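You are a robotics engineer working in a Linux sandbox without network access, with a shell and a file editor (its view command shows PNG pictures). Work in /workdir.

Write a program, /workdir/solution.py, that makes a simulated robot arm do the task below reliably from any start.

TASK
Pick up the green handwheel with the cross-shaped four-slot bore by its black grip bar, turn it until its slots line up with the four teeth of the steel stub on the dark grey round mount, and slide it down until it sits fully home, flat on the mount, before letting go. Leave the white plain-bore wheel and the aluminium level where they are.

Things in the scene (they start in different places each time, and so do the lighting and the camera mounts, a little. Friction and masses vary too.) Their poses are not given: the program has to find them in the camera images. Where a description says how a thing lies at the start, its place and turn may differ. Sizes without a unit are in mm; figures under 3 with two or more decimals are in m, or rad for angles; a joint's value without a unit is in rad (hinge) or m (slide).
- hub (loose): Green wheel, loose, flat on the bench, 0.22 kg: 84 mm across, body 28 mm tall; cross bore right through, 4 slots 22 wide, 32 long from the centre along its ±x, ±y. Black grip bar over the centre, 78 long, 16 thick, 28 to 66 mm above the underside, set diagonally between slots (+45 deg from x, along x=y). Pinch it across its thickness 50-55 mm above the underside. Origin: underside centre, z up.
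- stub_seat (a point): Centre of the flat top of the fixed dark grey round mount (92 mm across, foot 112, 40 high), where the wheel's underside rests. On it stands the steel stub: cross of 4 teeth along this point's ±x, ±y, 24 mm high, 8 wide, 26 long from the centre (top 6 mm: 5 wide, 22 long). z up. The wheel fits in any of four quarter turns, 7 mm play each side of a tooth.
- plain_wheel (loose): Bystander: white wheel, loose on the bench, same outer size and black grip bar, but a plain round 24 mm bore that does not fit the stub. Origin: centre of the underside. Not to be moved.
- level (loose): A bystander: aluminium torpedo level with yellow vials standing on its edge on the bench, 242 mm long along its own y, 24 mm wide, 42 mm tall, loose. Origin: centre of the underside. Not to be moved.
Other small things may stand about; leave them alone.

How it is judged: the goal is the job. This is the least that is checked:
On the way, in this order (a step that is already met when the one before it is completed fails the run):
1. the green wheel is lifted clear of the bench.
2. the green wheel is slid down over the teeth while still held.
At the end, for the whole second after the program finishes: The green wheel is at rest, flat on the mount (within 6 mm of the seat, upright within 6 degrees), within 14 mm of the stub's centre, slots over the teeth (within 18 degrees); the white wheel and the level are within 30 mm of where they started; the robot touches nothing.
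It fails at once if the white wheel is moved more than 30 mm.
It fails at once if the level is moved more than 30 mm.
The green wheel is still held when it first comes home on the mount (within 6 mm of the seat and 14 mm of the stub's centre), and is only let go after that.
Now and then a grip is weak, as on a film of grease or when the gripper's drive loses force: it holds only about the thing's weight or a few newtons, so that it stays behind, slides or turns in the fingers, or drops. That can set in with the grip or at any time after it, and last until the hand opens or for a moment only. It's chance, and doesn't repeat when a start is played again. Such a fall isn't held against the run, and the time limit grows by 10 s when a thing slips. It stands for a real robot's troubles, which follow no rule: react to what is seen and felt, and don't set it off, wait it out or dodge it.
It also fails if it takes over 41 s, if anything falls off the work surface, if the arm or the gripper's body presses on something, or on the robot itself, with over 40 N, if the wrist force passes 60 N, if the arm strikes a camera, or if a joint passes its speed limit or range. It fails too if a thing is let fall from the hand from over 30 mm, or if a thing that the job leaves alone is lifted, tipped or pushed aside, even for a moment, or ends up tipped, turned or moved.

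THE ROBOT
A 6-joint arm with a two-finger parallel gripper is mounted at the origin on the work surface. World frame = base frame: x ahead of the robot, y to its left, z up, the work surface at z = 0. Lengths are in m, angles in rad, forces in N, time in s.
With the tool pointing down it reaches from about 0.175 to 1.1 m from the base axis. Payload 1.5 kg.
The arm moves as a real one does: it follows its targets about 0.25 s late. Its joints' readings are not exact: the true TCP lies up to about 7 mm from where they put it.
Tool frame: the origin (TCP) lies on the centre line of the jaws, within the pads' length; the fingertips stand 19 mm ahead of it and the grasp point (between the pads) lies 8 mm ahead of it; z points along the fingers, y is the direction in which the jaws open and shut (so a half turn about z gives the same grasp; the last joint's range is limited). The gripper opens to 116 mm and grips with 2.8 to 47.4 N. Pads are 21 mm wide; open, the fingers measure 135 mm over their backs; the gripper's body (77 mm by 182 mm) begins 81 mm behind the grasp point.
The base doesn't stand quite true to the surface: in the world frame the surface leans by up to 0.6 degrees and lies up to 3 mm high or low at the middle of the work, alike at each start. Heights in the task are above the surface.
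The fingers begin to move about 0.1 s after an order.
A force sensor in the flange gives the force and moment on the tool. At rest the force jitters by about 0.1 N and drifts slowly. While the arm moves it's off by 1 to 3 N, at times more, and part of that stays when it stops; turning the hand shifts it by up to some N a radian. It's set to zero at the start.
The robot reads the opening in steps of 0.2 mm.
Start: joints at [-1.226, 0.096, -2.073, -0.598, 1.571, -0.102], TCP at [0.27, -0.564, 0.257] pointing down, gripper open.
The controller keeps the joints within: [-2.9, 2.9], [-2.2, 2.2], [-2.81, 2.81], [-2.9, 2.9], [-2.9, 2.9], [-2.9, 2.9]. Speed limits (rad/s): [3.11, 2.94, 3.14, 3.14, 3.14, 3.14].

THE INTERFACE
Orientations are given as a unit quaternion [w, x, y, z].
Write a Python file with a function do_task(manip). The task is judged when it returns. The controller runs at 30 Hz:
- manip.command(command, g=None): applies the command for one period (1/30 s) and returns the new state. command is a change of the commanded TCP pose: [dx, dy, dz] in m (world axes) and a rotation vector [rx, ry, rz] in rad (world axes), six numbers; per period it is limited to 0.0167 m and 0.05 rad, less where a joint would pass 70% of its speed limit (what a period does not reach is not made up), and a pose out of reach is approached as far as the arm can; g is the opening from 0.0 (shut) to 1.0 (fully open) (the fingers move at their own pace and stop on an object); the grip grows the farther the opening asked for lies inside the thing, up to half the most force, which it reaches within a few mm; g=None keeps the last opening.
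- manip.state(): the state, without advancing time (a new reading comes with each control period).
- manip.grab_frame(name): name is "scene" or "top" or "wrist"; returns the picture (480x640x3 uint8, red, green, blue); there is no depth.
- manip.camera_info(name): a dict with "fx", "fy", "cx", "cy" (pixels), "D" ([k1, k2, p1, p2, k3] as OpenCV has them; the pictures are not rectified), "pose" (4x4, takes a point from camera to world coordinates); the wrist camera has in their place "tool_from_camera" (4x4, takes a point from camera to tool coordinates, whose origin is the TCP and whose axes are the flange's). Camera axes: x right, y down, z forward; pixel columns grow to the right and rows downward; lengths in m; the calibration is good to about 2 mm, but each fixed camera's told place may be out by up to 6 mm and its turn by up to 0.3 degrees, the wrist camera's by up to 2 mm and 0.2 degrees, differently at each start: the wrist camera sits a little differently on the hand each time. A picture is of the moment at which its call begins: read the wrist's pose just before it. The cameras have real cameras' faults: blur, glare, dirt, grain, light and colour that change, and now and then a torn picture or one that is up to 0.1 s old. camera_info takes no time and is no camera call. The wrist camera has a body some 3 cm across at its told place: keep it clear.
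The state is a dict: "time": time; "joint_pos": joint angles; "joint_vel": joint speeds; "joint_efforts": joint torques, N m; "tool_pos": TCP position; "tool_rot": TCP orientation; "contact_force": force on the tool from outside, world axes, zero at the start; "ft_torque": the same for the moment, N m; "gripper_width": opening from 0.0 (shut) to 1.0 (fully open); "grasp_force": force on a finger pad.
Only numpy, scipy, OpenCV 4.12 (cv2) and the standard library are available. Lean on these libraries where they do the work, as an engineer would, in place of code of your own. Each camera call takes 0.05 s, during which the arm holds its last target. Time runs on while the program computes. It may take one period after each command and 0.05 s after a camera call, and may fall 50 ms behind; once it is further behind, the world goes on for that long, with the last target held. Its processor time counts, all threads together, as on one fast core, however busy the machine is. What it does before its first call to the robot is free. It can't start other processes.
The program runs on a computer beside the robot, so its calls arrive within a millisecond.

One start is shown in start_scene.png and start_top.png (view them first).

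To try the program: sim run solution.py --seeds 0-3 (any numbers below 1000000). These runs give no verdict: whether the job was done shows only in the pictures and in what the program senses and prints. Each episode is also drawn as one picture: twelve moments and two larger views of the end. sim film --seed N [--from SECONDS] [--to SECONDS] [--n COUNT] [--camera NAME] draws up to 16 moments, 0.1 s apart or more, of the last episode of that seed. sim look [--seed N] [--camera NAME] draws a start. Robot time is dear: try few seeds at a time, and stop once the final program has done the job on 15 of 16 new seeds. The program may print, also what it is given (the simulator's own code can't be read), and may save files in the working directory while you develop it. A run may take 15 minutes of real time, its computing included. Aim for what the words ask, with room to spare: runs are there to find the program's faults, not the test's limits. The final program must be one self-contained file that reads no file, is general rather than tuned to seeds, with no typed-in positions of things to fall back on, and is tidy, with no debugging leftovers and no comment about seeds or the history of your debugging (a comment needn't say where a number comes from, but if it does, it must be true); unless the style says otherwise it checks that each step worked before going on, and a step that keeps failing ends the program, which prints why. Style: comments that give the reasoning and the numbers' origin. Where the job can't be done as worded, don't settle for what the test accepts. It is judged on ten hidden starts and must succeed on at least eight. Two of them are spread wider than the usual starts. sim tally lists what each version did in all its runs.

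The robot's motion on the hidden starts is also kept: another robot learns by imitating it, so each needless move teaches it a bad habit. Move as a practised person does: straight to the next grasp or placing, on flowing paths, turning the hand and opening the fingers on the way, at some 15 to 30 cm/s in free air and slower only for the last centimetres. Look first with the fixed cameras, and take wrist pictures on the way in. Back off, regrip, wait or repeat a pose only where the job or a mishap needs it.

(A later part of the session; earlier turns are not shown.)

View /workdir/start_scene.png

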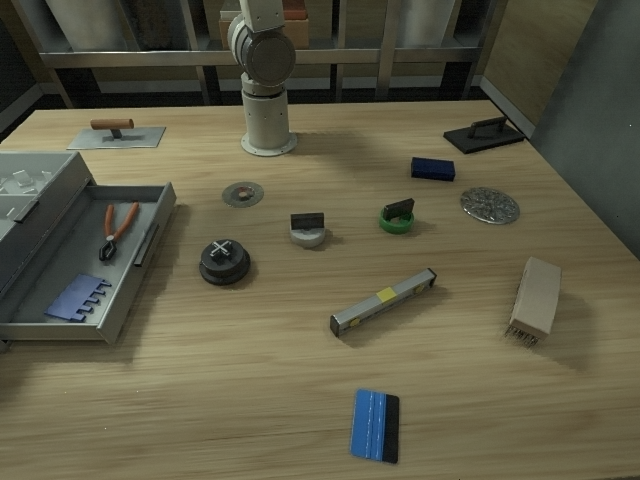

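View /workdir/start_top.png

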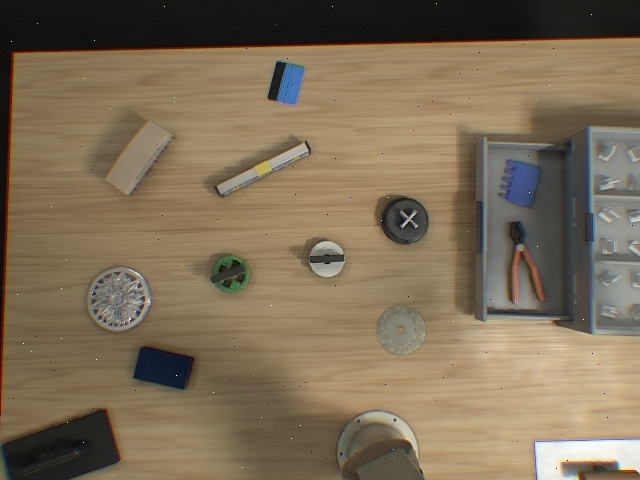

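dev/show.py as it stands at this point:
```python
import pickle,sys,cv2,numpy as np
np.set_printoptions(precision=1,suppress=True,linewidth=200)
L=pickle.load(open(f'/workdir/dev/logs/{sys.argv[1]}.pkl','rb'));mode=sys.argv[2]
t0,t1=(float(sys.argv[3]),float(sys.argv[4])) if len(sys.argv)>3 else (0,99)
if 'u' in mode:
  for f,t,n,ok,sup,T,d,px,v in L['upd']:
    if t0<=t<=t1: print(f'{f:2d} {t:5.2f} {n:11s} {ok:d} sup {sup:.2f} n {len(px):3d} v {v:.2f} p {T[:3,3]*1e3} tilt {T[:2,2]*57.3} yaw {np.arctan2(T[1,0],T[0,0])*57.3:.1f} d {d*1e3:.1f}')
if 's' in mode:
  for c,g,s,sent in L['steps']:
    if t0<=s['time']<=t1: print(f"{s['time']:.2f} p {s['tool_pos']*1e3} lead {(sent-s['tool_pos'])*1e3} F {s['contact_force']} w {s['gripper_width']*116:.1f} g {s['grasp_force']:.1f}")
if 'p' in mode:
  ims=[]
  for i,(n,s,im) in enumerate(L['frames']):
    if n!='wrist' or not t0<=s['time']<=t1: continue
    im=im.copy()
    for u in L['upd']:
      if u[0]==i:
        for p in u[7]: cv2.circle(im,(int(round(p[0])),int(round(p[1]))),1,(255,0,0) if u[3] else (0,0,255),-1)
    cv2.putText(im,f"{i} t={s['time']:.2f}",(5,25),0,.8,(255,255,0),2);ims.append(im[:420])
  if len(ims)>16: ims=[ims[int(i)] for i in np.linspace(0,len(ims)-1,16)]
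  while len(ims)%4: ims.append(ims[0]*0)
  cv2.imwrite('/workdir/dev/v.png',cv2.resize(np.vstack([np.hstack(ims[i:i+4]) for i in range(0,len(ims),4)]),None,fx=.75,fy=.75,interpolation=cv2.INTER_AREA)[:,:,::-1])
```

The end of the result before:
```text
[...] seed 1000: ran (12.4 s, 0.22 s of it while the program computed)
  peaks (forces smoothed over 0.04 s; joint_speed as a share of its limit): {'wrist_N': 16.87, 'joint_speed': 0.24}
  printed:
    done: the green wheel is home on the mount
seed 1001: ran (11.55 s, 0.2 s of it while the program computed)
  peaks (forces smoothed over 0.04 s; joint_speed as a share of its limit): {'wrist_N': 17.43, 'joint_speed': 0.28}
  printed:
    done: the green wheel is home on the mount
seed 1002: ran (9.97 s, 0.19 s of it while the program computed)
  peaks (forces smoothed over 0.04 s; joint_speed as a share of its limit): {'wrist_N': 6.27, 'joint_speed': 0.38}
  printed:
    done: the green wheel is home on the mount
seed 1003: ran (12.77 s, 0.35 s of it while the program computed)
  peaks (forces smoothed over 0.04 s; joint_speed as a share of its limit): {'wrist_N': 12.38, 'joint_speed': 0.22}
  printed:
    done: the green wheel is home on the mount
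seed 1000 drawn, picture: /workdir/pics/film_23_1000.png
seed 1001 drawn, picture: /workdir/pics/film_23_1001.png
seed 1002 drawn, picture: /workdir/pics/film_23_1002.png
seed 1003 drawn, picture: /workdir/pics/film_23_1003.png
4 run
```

```bash
cd /workdir; sim run solution.py --seeds 1004-1009 | grep -v drawn; sim run solution.py --seeds 1010-1015 | grep -v drawn; python3 - <<'E'
import cv2,glob,numpy as np
W=[];S=[]
for s in range(1000,1016):
    im=cv2.imread(sorted(glob.glob(f'pics/film_*_{s}.png'))[-1])
    w=im[775:1025,195:445].copy();cv2.putText(w,str(s),(3,18),0,.6,(0,255,255),2)
    W.append(np.hstack([w,cv2.resize(im[40:190,40:290],(417,250)),cv2.resize(im[490:640,940:1190],(417,250))]))
cv2.imwrite('dev/v.png',np.vstack([np.hstack(W[i:i+2]) for i in range(0,16,2)]))
E
```

View /workdir/dev/v.png

```text
seed 1004: ran (10.98 s, 0.2 s of it while the program computed)
  peaks (forces smoothed over 0.04 s; joint_speed as a share of its limit): {'wrist_N': 16.65, 'joint_speed': 0.35}
  printed:
    done: the green wheel is home on the mount
seed 1005: ran (11.01 s, 0.21 s of it while the program computed)
  peaks (forces smoothed over 0.04 s; joint_speed as a share of its limit): {'wrist_N': 20.69, 'joint_speed': 0.22}
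  printed:
    done: the green wheel is home on the mount
seed 1006: ran (10.57 s, 0.23 s of it while the program computed)
  peaks (forces smoothed over 0.04 s; joint_speed as a share of its limit): {'wrist_N': 22.36, 'joint_speed': 0.27}
  printed:
    done: the green wheel is home on the mount
seed 1007: ran (11.28 s, 0.2 s of it while the program computed)
  peaks (forces smoothed over 0.04 s; joint_speed as a share of its limit): {'wrist_N': 18.25, 'joint_speed': 0.34}
  printed:
    done: the green wheel is home on the mount
seed 1008: ran (10.46 s, 0.19 s of it while the program computed)
  peaks (forces smoothed over 0.04 s; joint_speed as a share of its limit): {'wrist_N': 17.36, 'joint_speed': 0.25}
  printed:
    done: the green wheel is home on the mount
seed 1009: ran (11.4 s, 0.17 s of it while the program computed)
  peaks (forces smoothed over 0.04 s; joint_speed as a share of its limit): {'wrist_N': 15.28, 'joint_speed': 0.25}
  printed:
    done: the green wheel is home on the mount
6 run
seed 1010: ran (10.36 s, 0.23 s of it while the program computed)
  peaks (forces smoothed over 0.04 s; joint_speed as a share of its limit): {'wrist_N': 15.78, 'joint_speed': 0.34}
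  printed:
    done: the green wheel is home on the mount
seed 1011: ran (9.96 s, 0.21 s of it while the program computed)
  peaks (forces smoothed over 0.04 s; joint_speed as a share of its limit): {'wrist_N': 11.17, 'joint_speed': 0.24}
  printed:
    done: the green wheel is home on the mount
seed 1012: ran (13.33 s, 0.38 s of it while the program computed)
  peaks (forces smoothed over 0.04 s; joint_speed as a share of its limit): {'wrist_N': 7.63, 'joint_speed': 0.34}
  printed:
    5.4 s: the wheel slipped out of the fingers
    done: the green wheel is home on the mount
seed 1013: ran (12.83 s, 0.25 s of it while the program computed)
  peaks (forces smoothed over 0.04 s; joint_speed as a share of its limit): {'wrist_N': 16.48, 'joint_speed': 0.25}
  printed:
    done: the green wheel is home on the mount
seed 1014: ran (9.66 s, 0.19 s of it while the program computed)
  peaks (forces smoothed over 0.04 s; joint_speed as a share of its limit): {'wrist_N': 20.26, 'joint_speed': 0.19}
  printed:
    done: the green wheel is home on the mount
seed 1015: ran (12.32 s, 0.24 s of it while the program computed)
  peaks (forces smoothed over 0.04 s; joint_speed as a share of its limit): {'wrist_N': 13.51, 'joint_speed': 0.29}
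  printed:
    done: the green wheel is home on the mount
6 run
```

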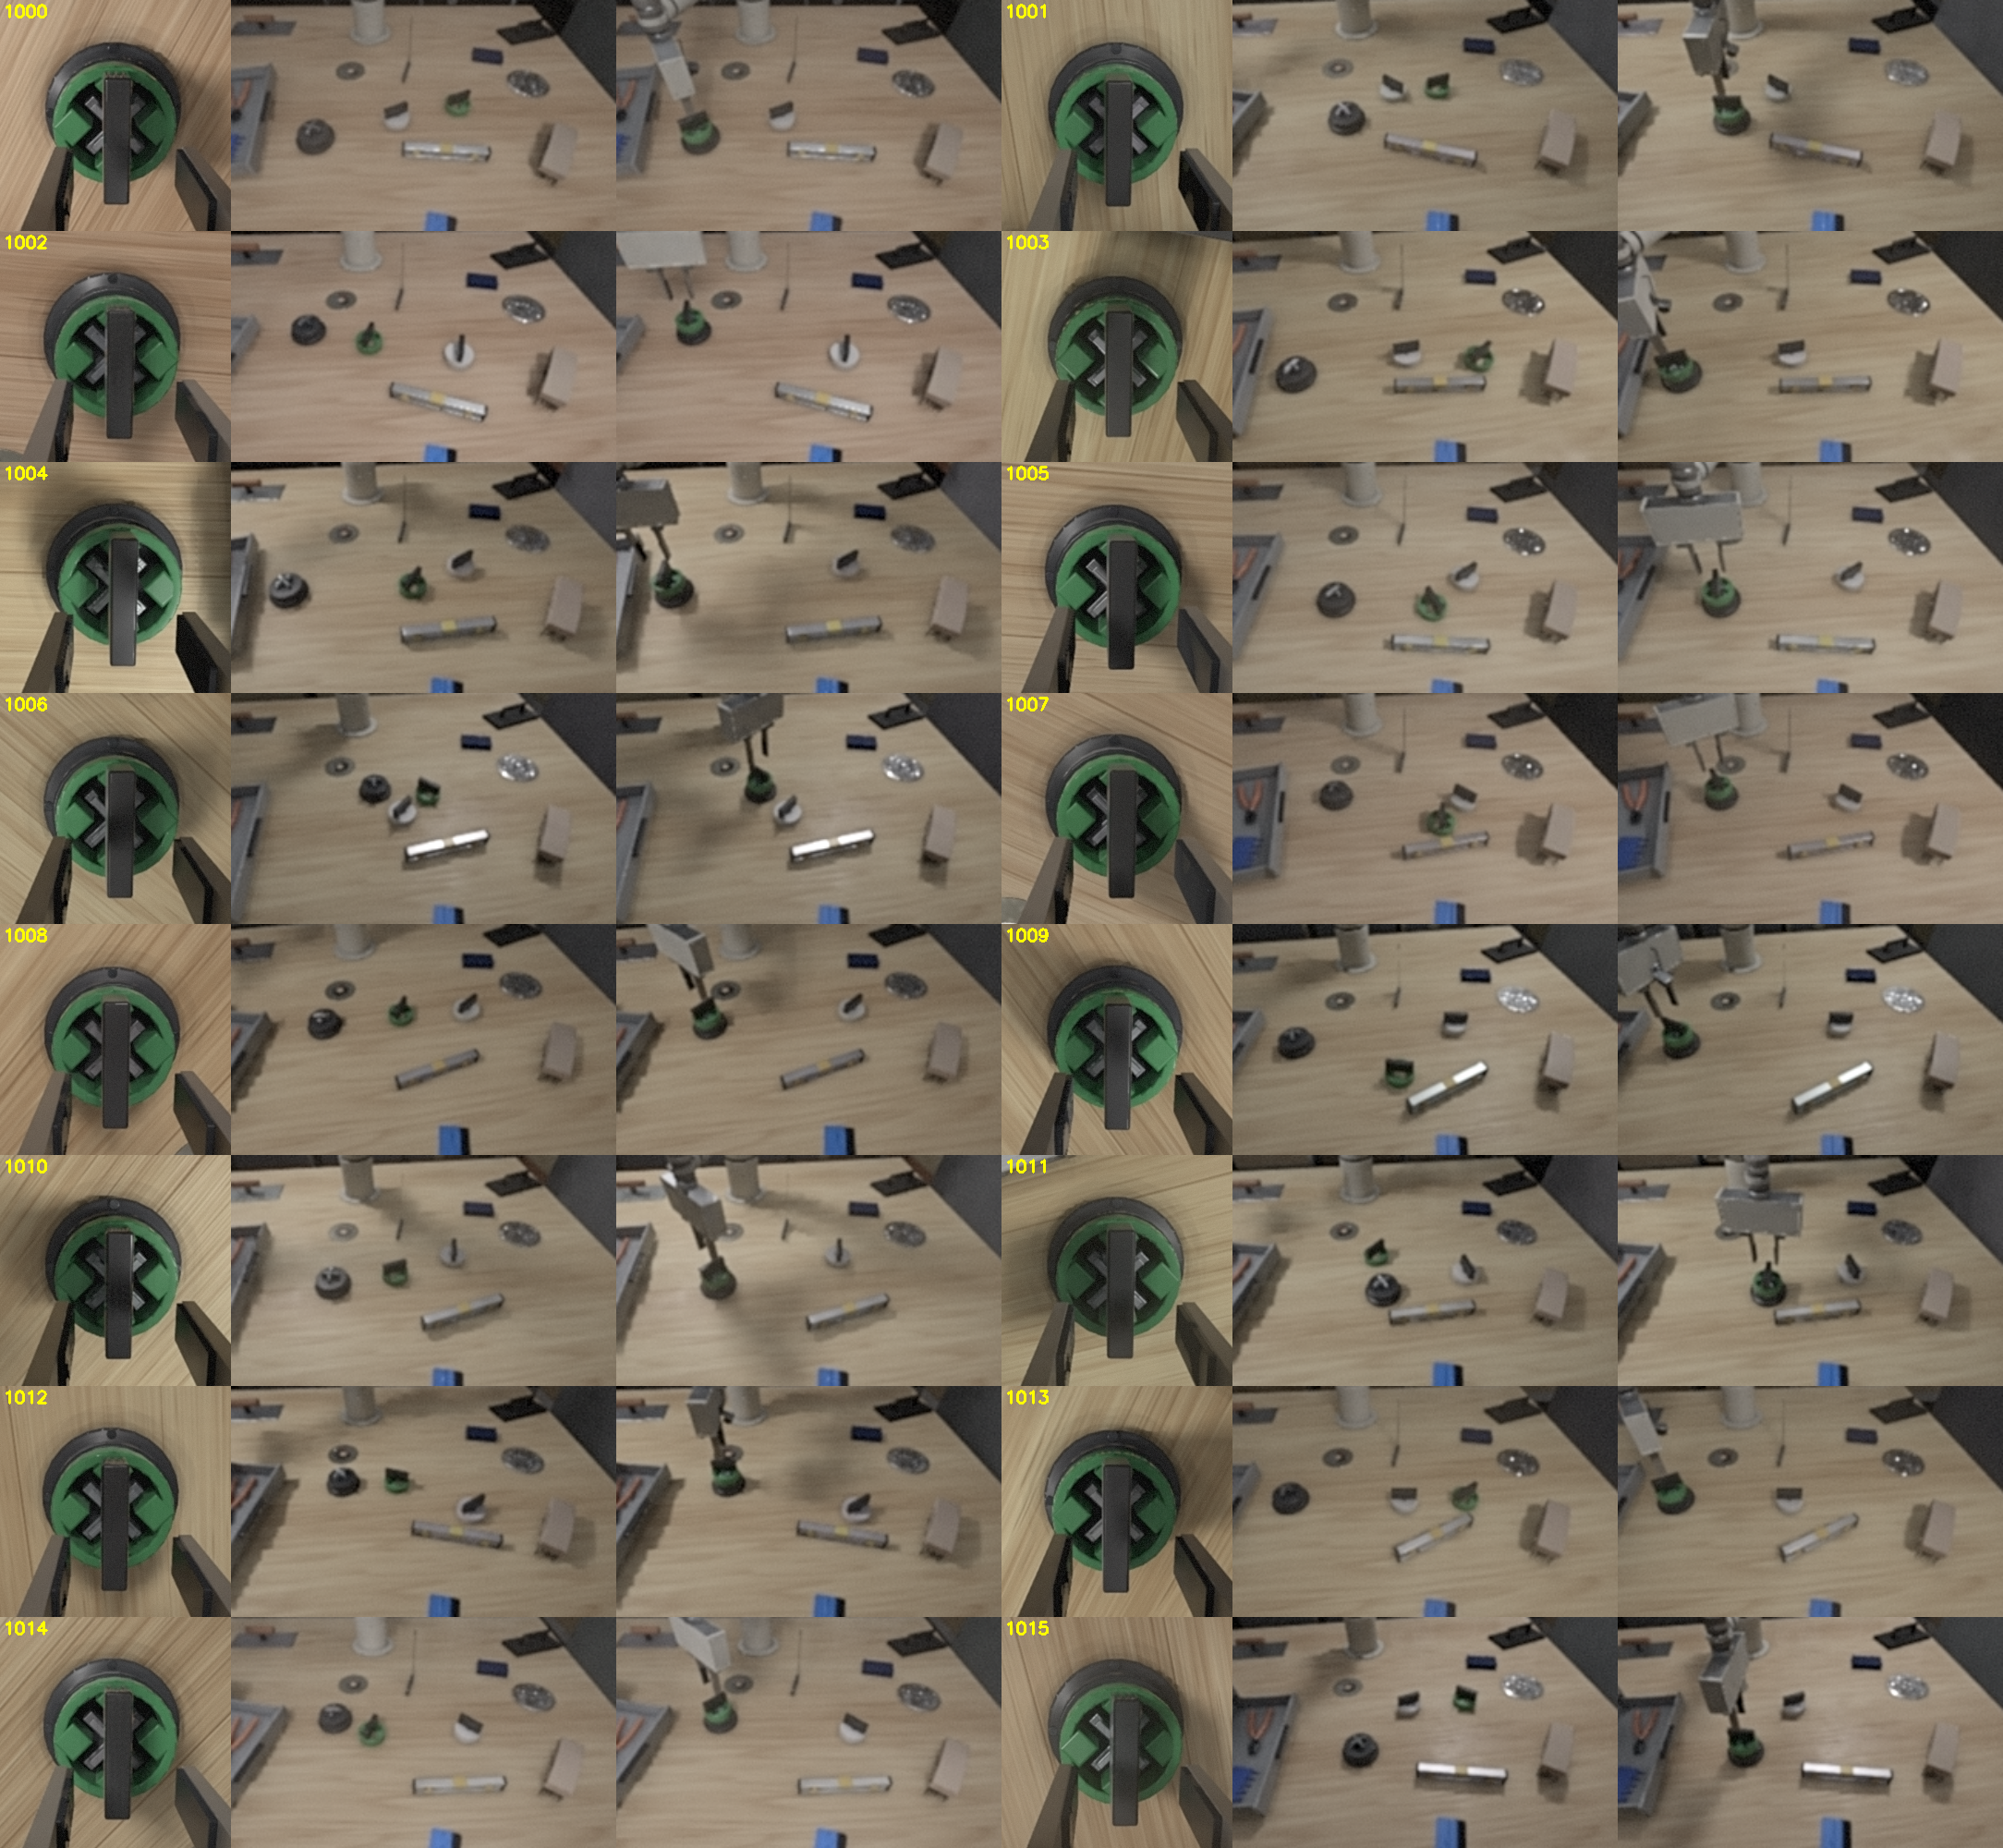

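```bash
cd /workdir; p=$(sim film --seed 1012 --from 4.2 --to 9 --n 12 | sed 's/picture: //'); cp $p dev/v.png; grep -n -i -E "dbg|seed|open\(|pickle" solution.py; wc -l solution.py; sed -n 1,35p solution.py; sim tally
```

View /workdir/dev/v.png

```text
894 solution.py
"""Pick up the green handwheel and slide it home over the teeth of the stub.

The two fixed cameras find the wheel and the mount to about a centimetre. The bore has only
7 mm of play, so the wrist camera refines both on the way in, and also measures how the wheel
sits in the fingers. Stub and held wheel are then known through the same camera, and most of
its calibration error and of the arm's own error cancels. The last millimetres go by touch.

Lengths are in m, angles in rad. Poses are 4x4 matrices. Small changes of pose and their
covariances are ordered (x, y, z, turn about x, y, z).
"""
import cv2
import numpy as np
from numpy.lib.stride_tricks import sliding_window_view
from scipy.spatial.transform import Rotation

cv2.setNumThreads(1)  # all threads' time counts against the clock, so more gain nothing

MM = 1e-3
DEG = np.pi / 180

# Sizes from the task text. The wheel's frame here has x along the grip bar, so that its
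# slots lie at 45 degrees; the mount's frame is the seat's, with x and y along the teeth.
WHEEL_R, WHEEL_H, SLOT_HALF = 42 * MM, 28 * MM, 11 * MM
BAR_HALF_LEN, BAR_HALF_THICK, BAR_TOP = 39 * MM, 8 * MM, 66 * MM
SEAT_R, FOOT_R, SEAT_H, TOOTH_H = 46 * MM, 56 * MM, 40 * MM, 24 * MM
FULL_OPENING, FINGERTIP, GRASP_POINT = 116 * MM, 19 * MM, 8 * MM
# Sizes the text does not give, read off wrist pictures.
RING_INNER_R, FOOT_H = 34 * MM, 12 * MM
HAND_ROW = 380  # the hand itself fills the wrist picture below this row


# ---------------------------------------------------------------- poses

def pose(position, yaw=0.0, tilt=(0.0, 0.0)):
    """The pose turned by yaw about z and then tipped by a horizontal rotation vector."""
version 1, dev/probe.py: 2 runs, on seeds 0-1; peak wrist force 0 N, highest fall 0 mm, largest shift of a thing to be left alone 0 mm
version 2, dev/rec.py: 1 runs, on seeds 1; peak wrist force 1 N, highest fall 0 mm, largest shift of a thing to be left alone 0 mm
version 3, dev/run.py: 1 runs, on seeds 1; peak wrist force 13 N, highest fall 0 mm, largest shift of a thing to be left alone 0 mm
version 4, dev/run.py: 4 runs, on seeds 5,9,11,37; peak wrist force 11 N, highest fall 0 mm, largest shift of a thing to be left alone 0 mm
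version 5, dev/run.py: 4 runs, on seeds 20-23; peak wrist force 45 N, highest fall 62 mm, largest shift of a thing to be left alone 494 mm
version 6, dev/run.py: 3 runs, on seeds 24-26; peak wrist force 16 N, highest fall 38 mm, largest shift of a thing to be left alone 0 mm
version 7, dev/run.py: 4 runs, on seeds 27-30; peak wrist force 28 N, highest fall 57 mm, largest shift of a thing to be left alone 22 mm
version 8, solution.py as it stands: 16 runs, on seeds 1000-1015; peak wrist force 22 N, highest fall 0 mm, largest shift of a thing to be left alone 0 mm
```

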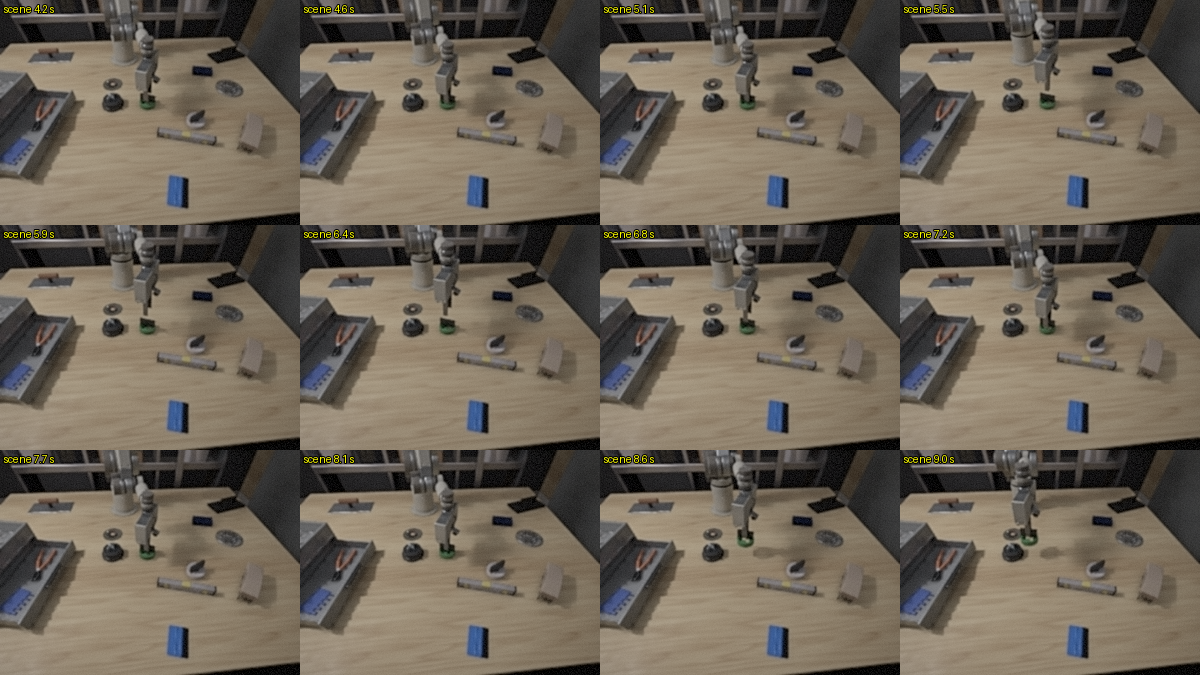

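```bash
cd /workdir; p=$(sim film --seed 28 --from 6.8 --to 11.3 --n 16 | sed 's/picture: //'); python3 dev/show.py 13 p 6.4 11.3; cp $p dev/v2.png; grep -E "^(class|def) |    def " solution.py | sort | uniq -d; wc solution.py
```

View /workdir/dev/v2.png

View /workdir/dev/v.png

```text
        def above(height):
    def __init__(self):
    def __init__(self, manip):
    def edges(self, eye):
  894  5620 42819 solution.py
```

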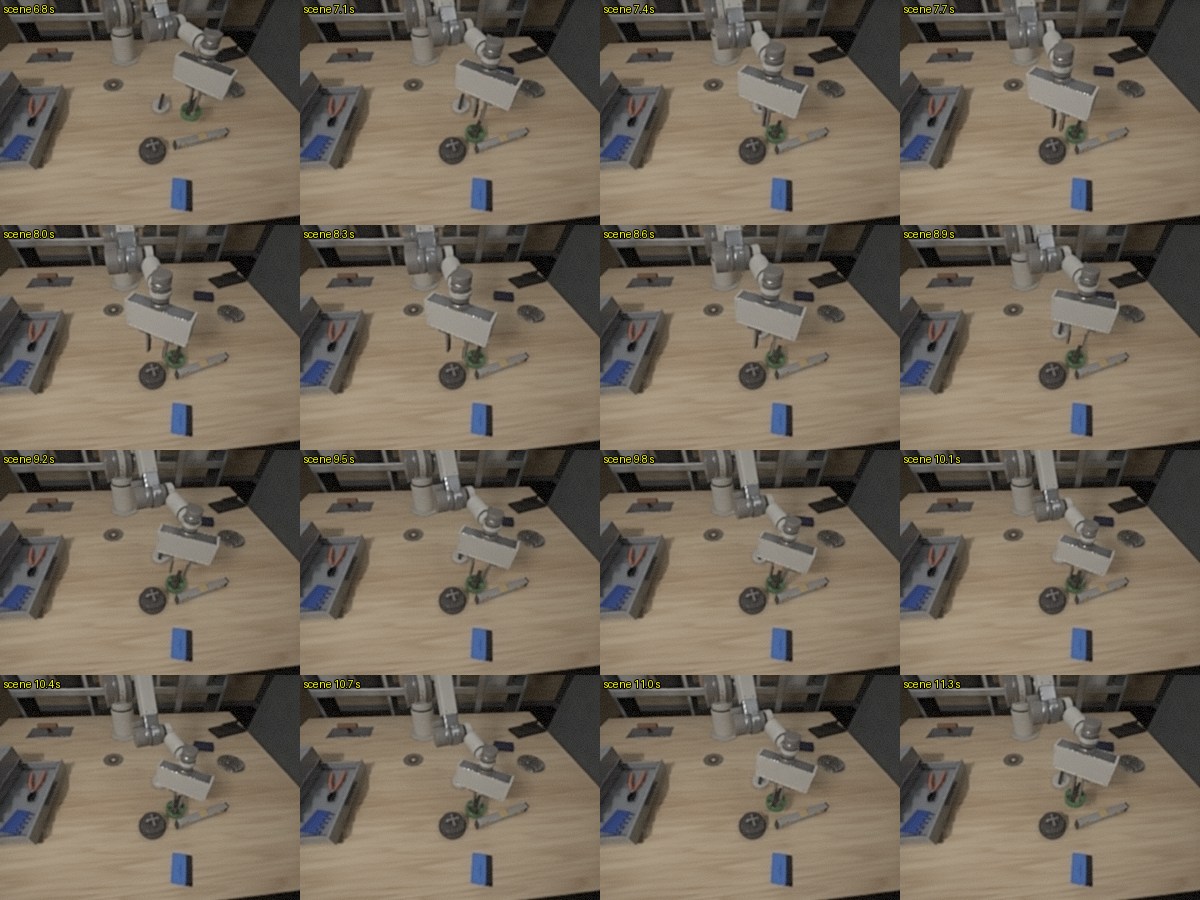

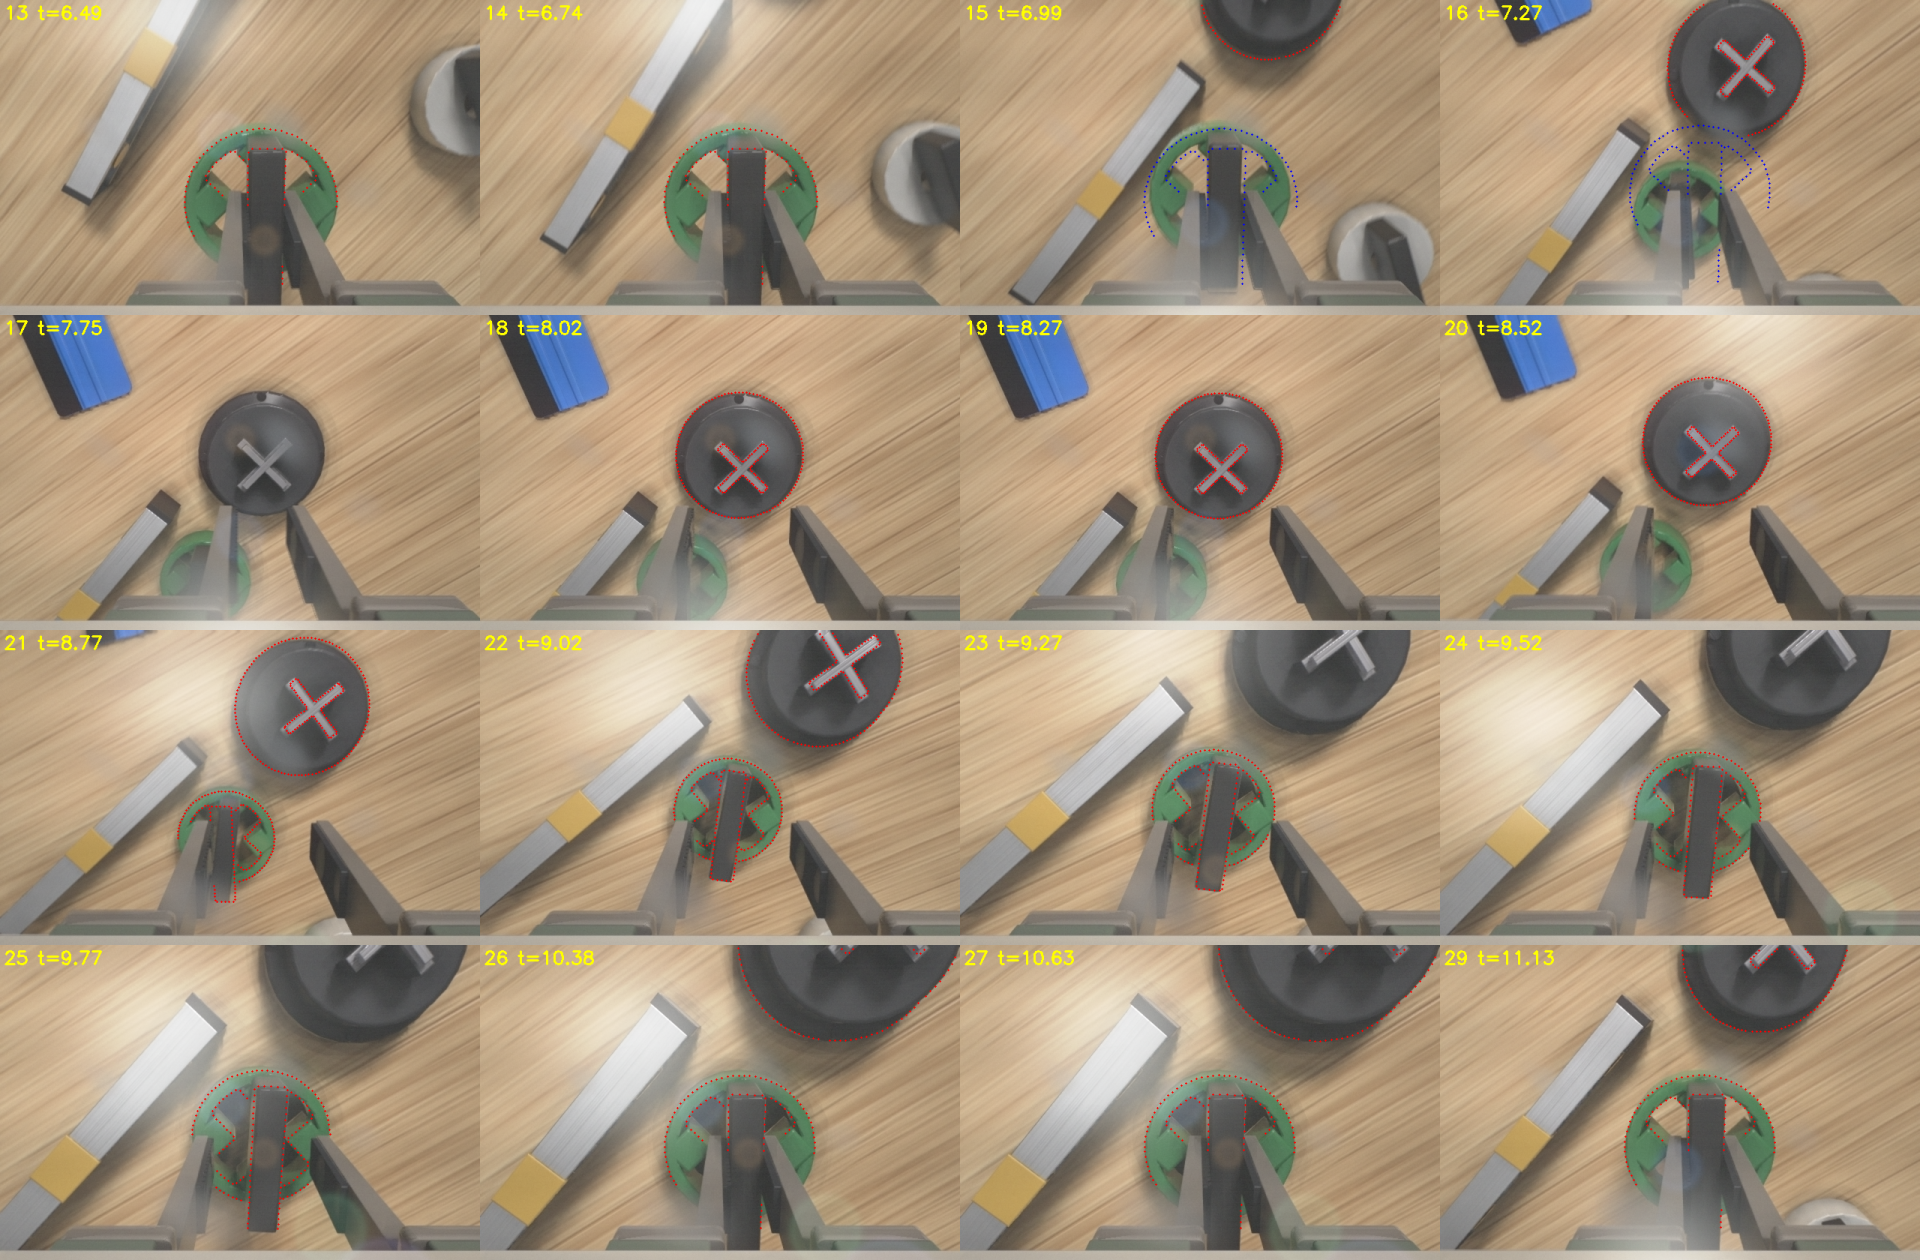

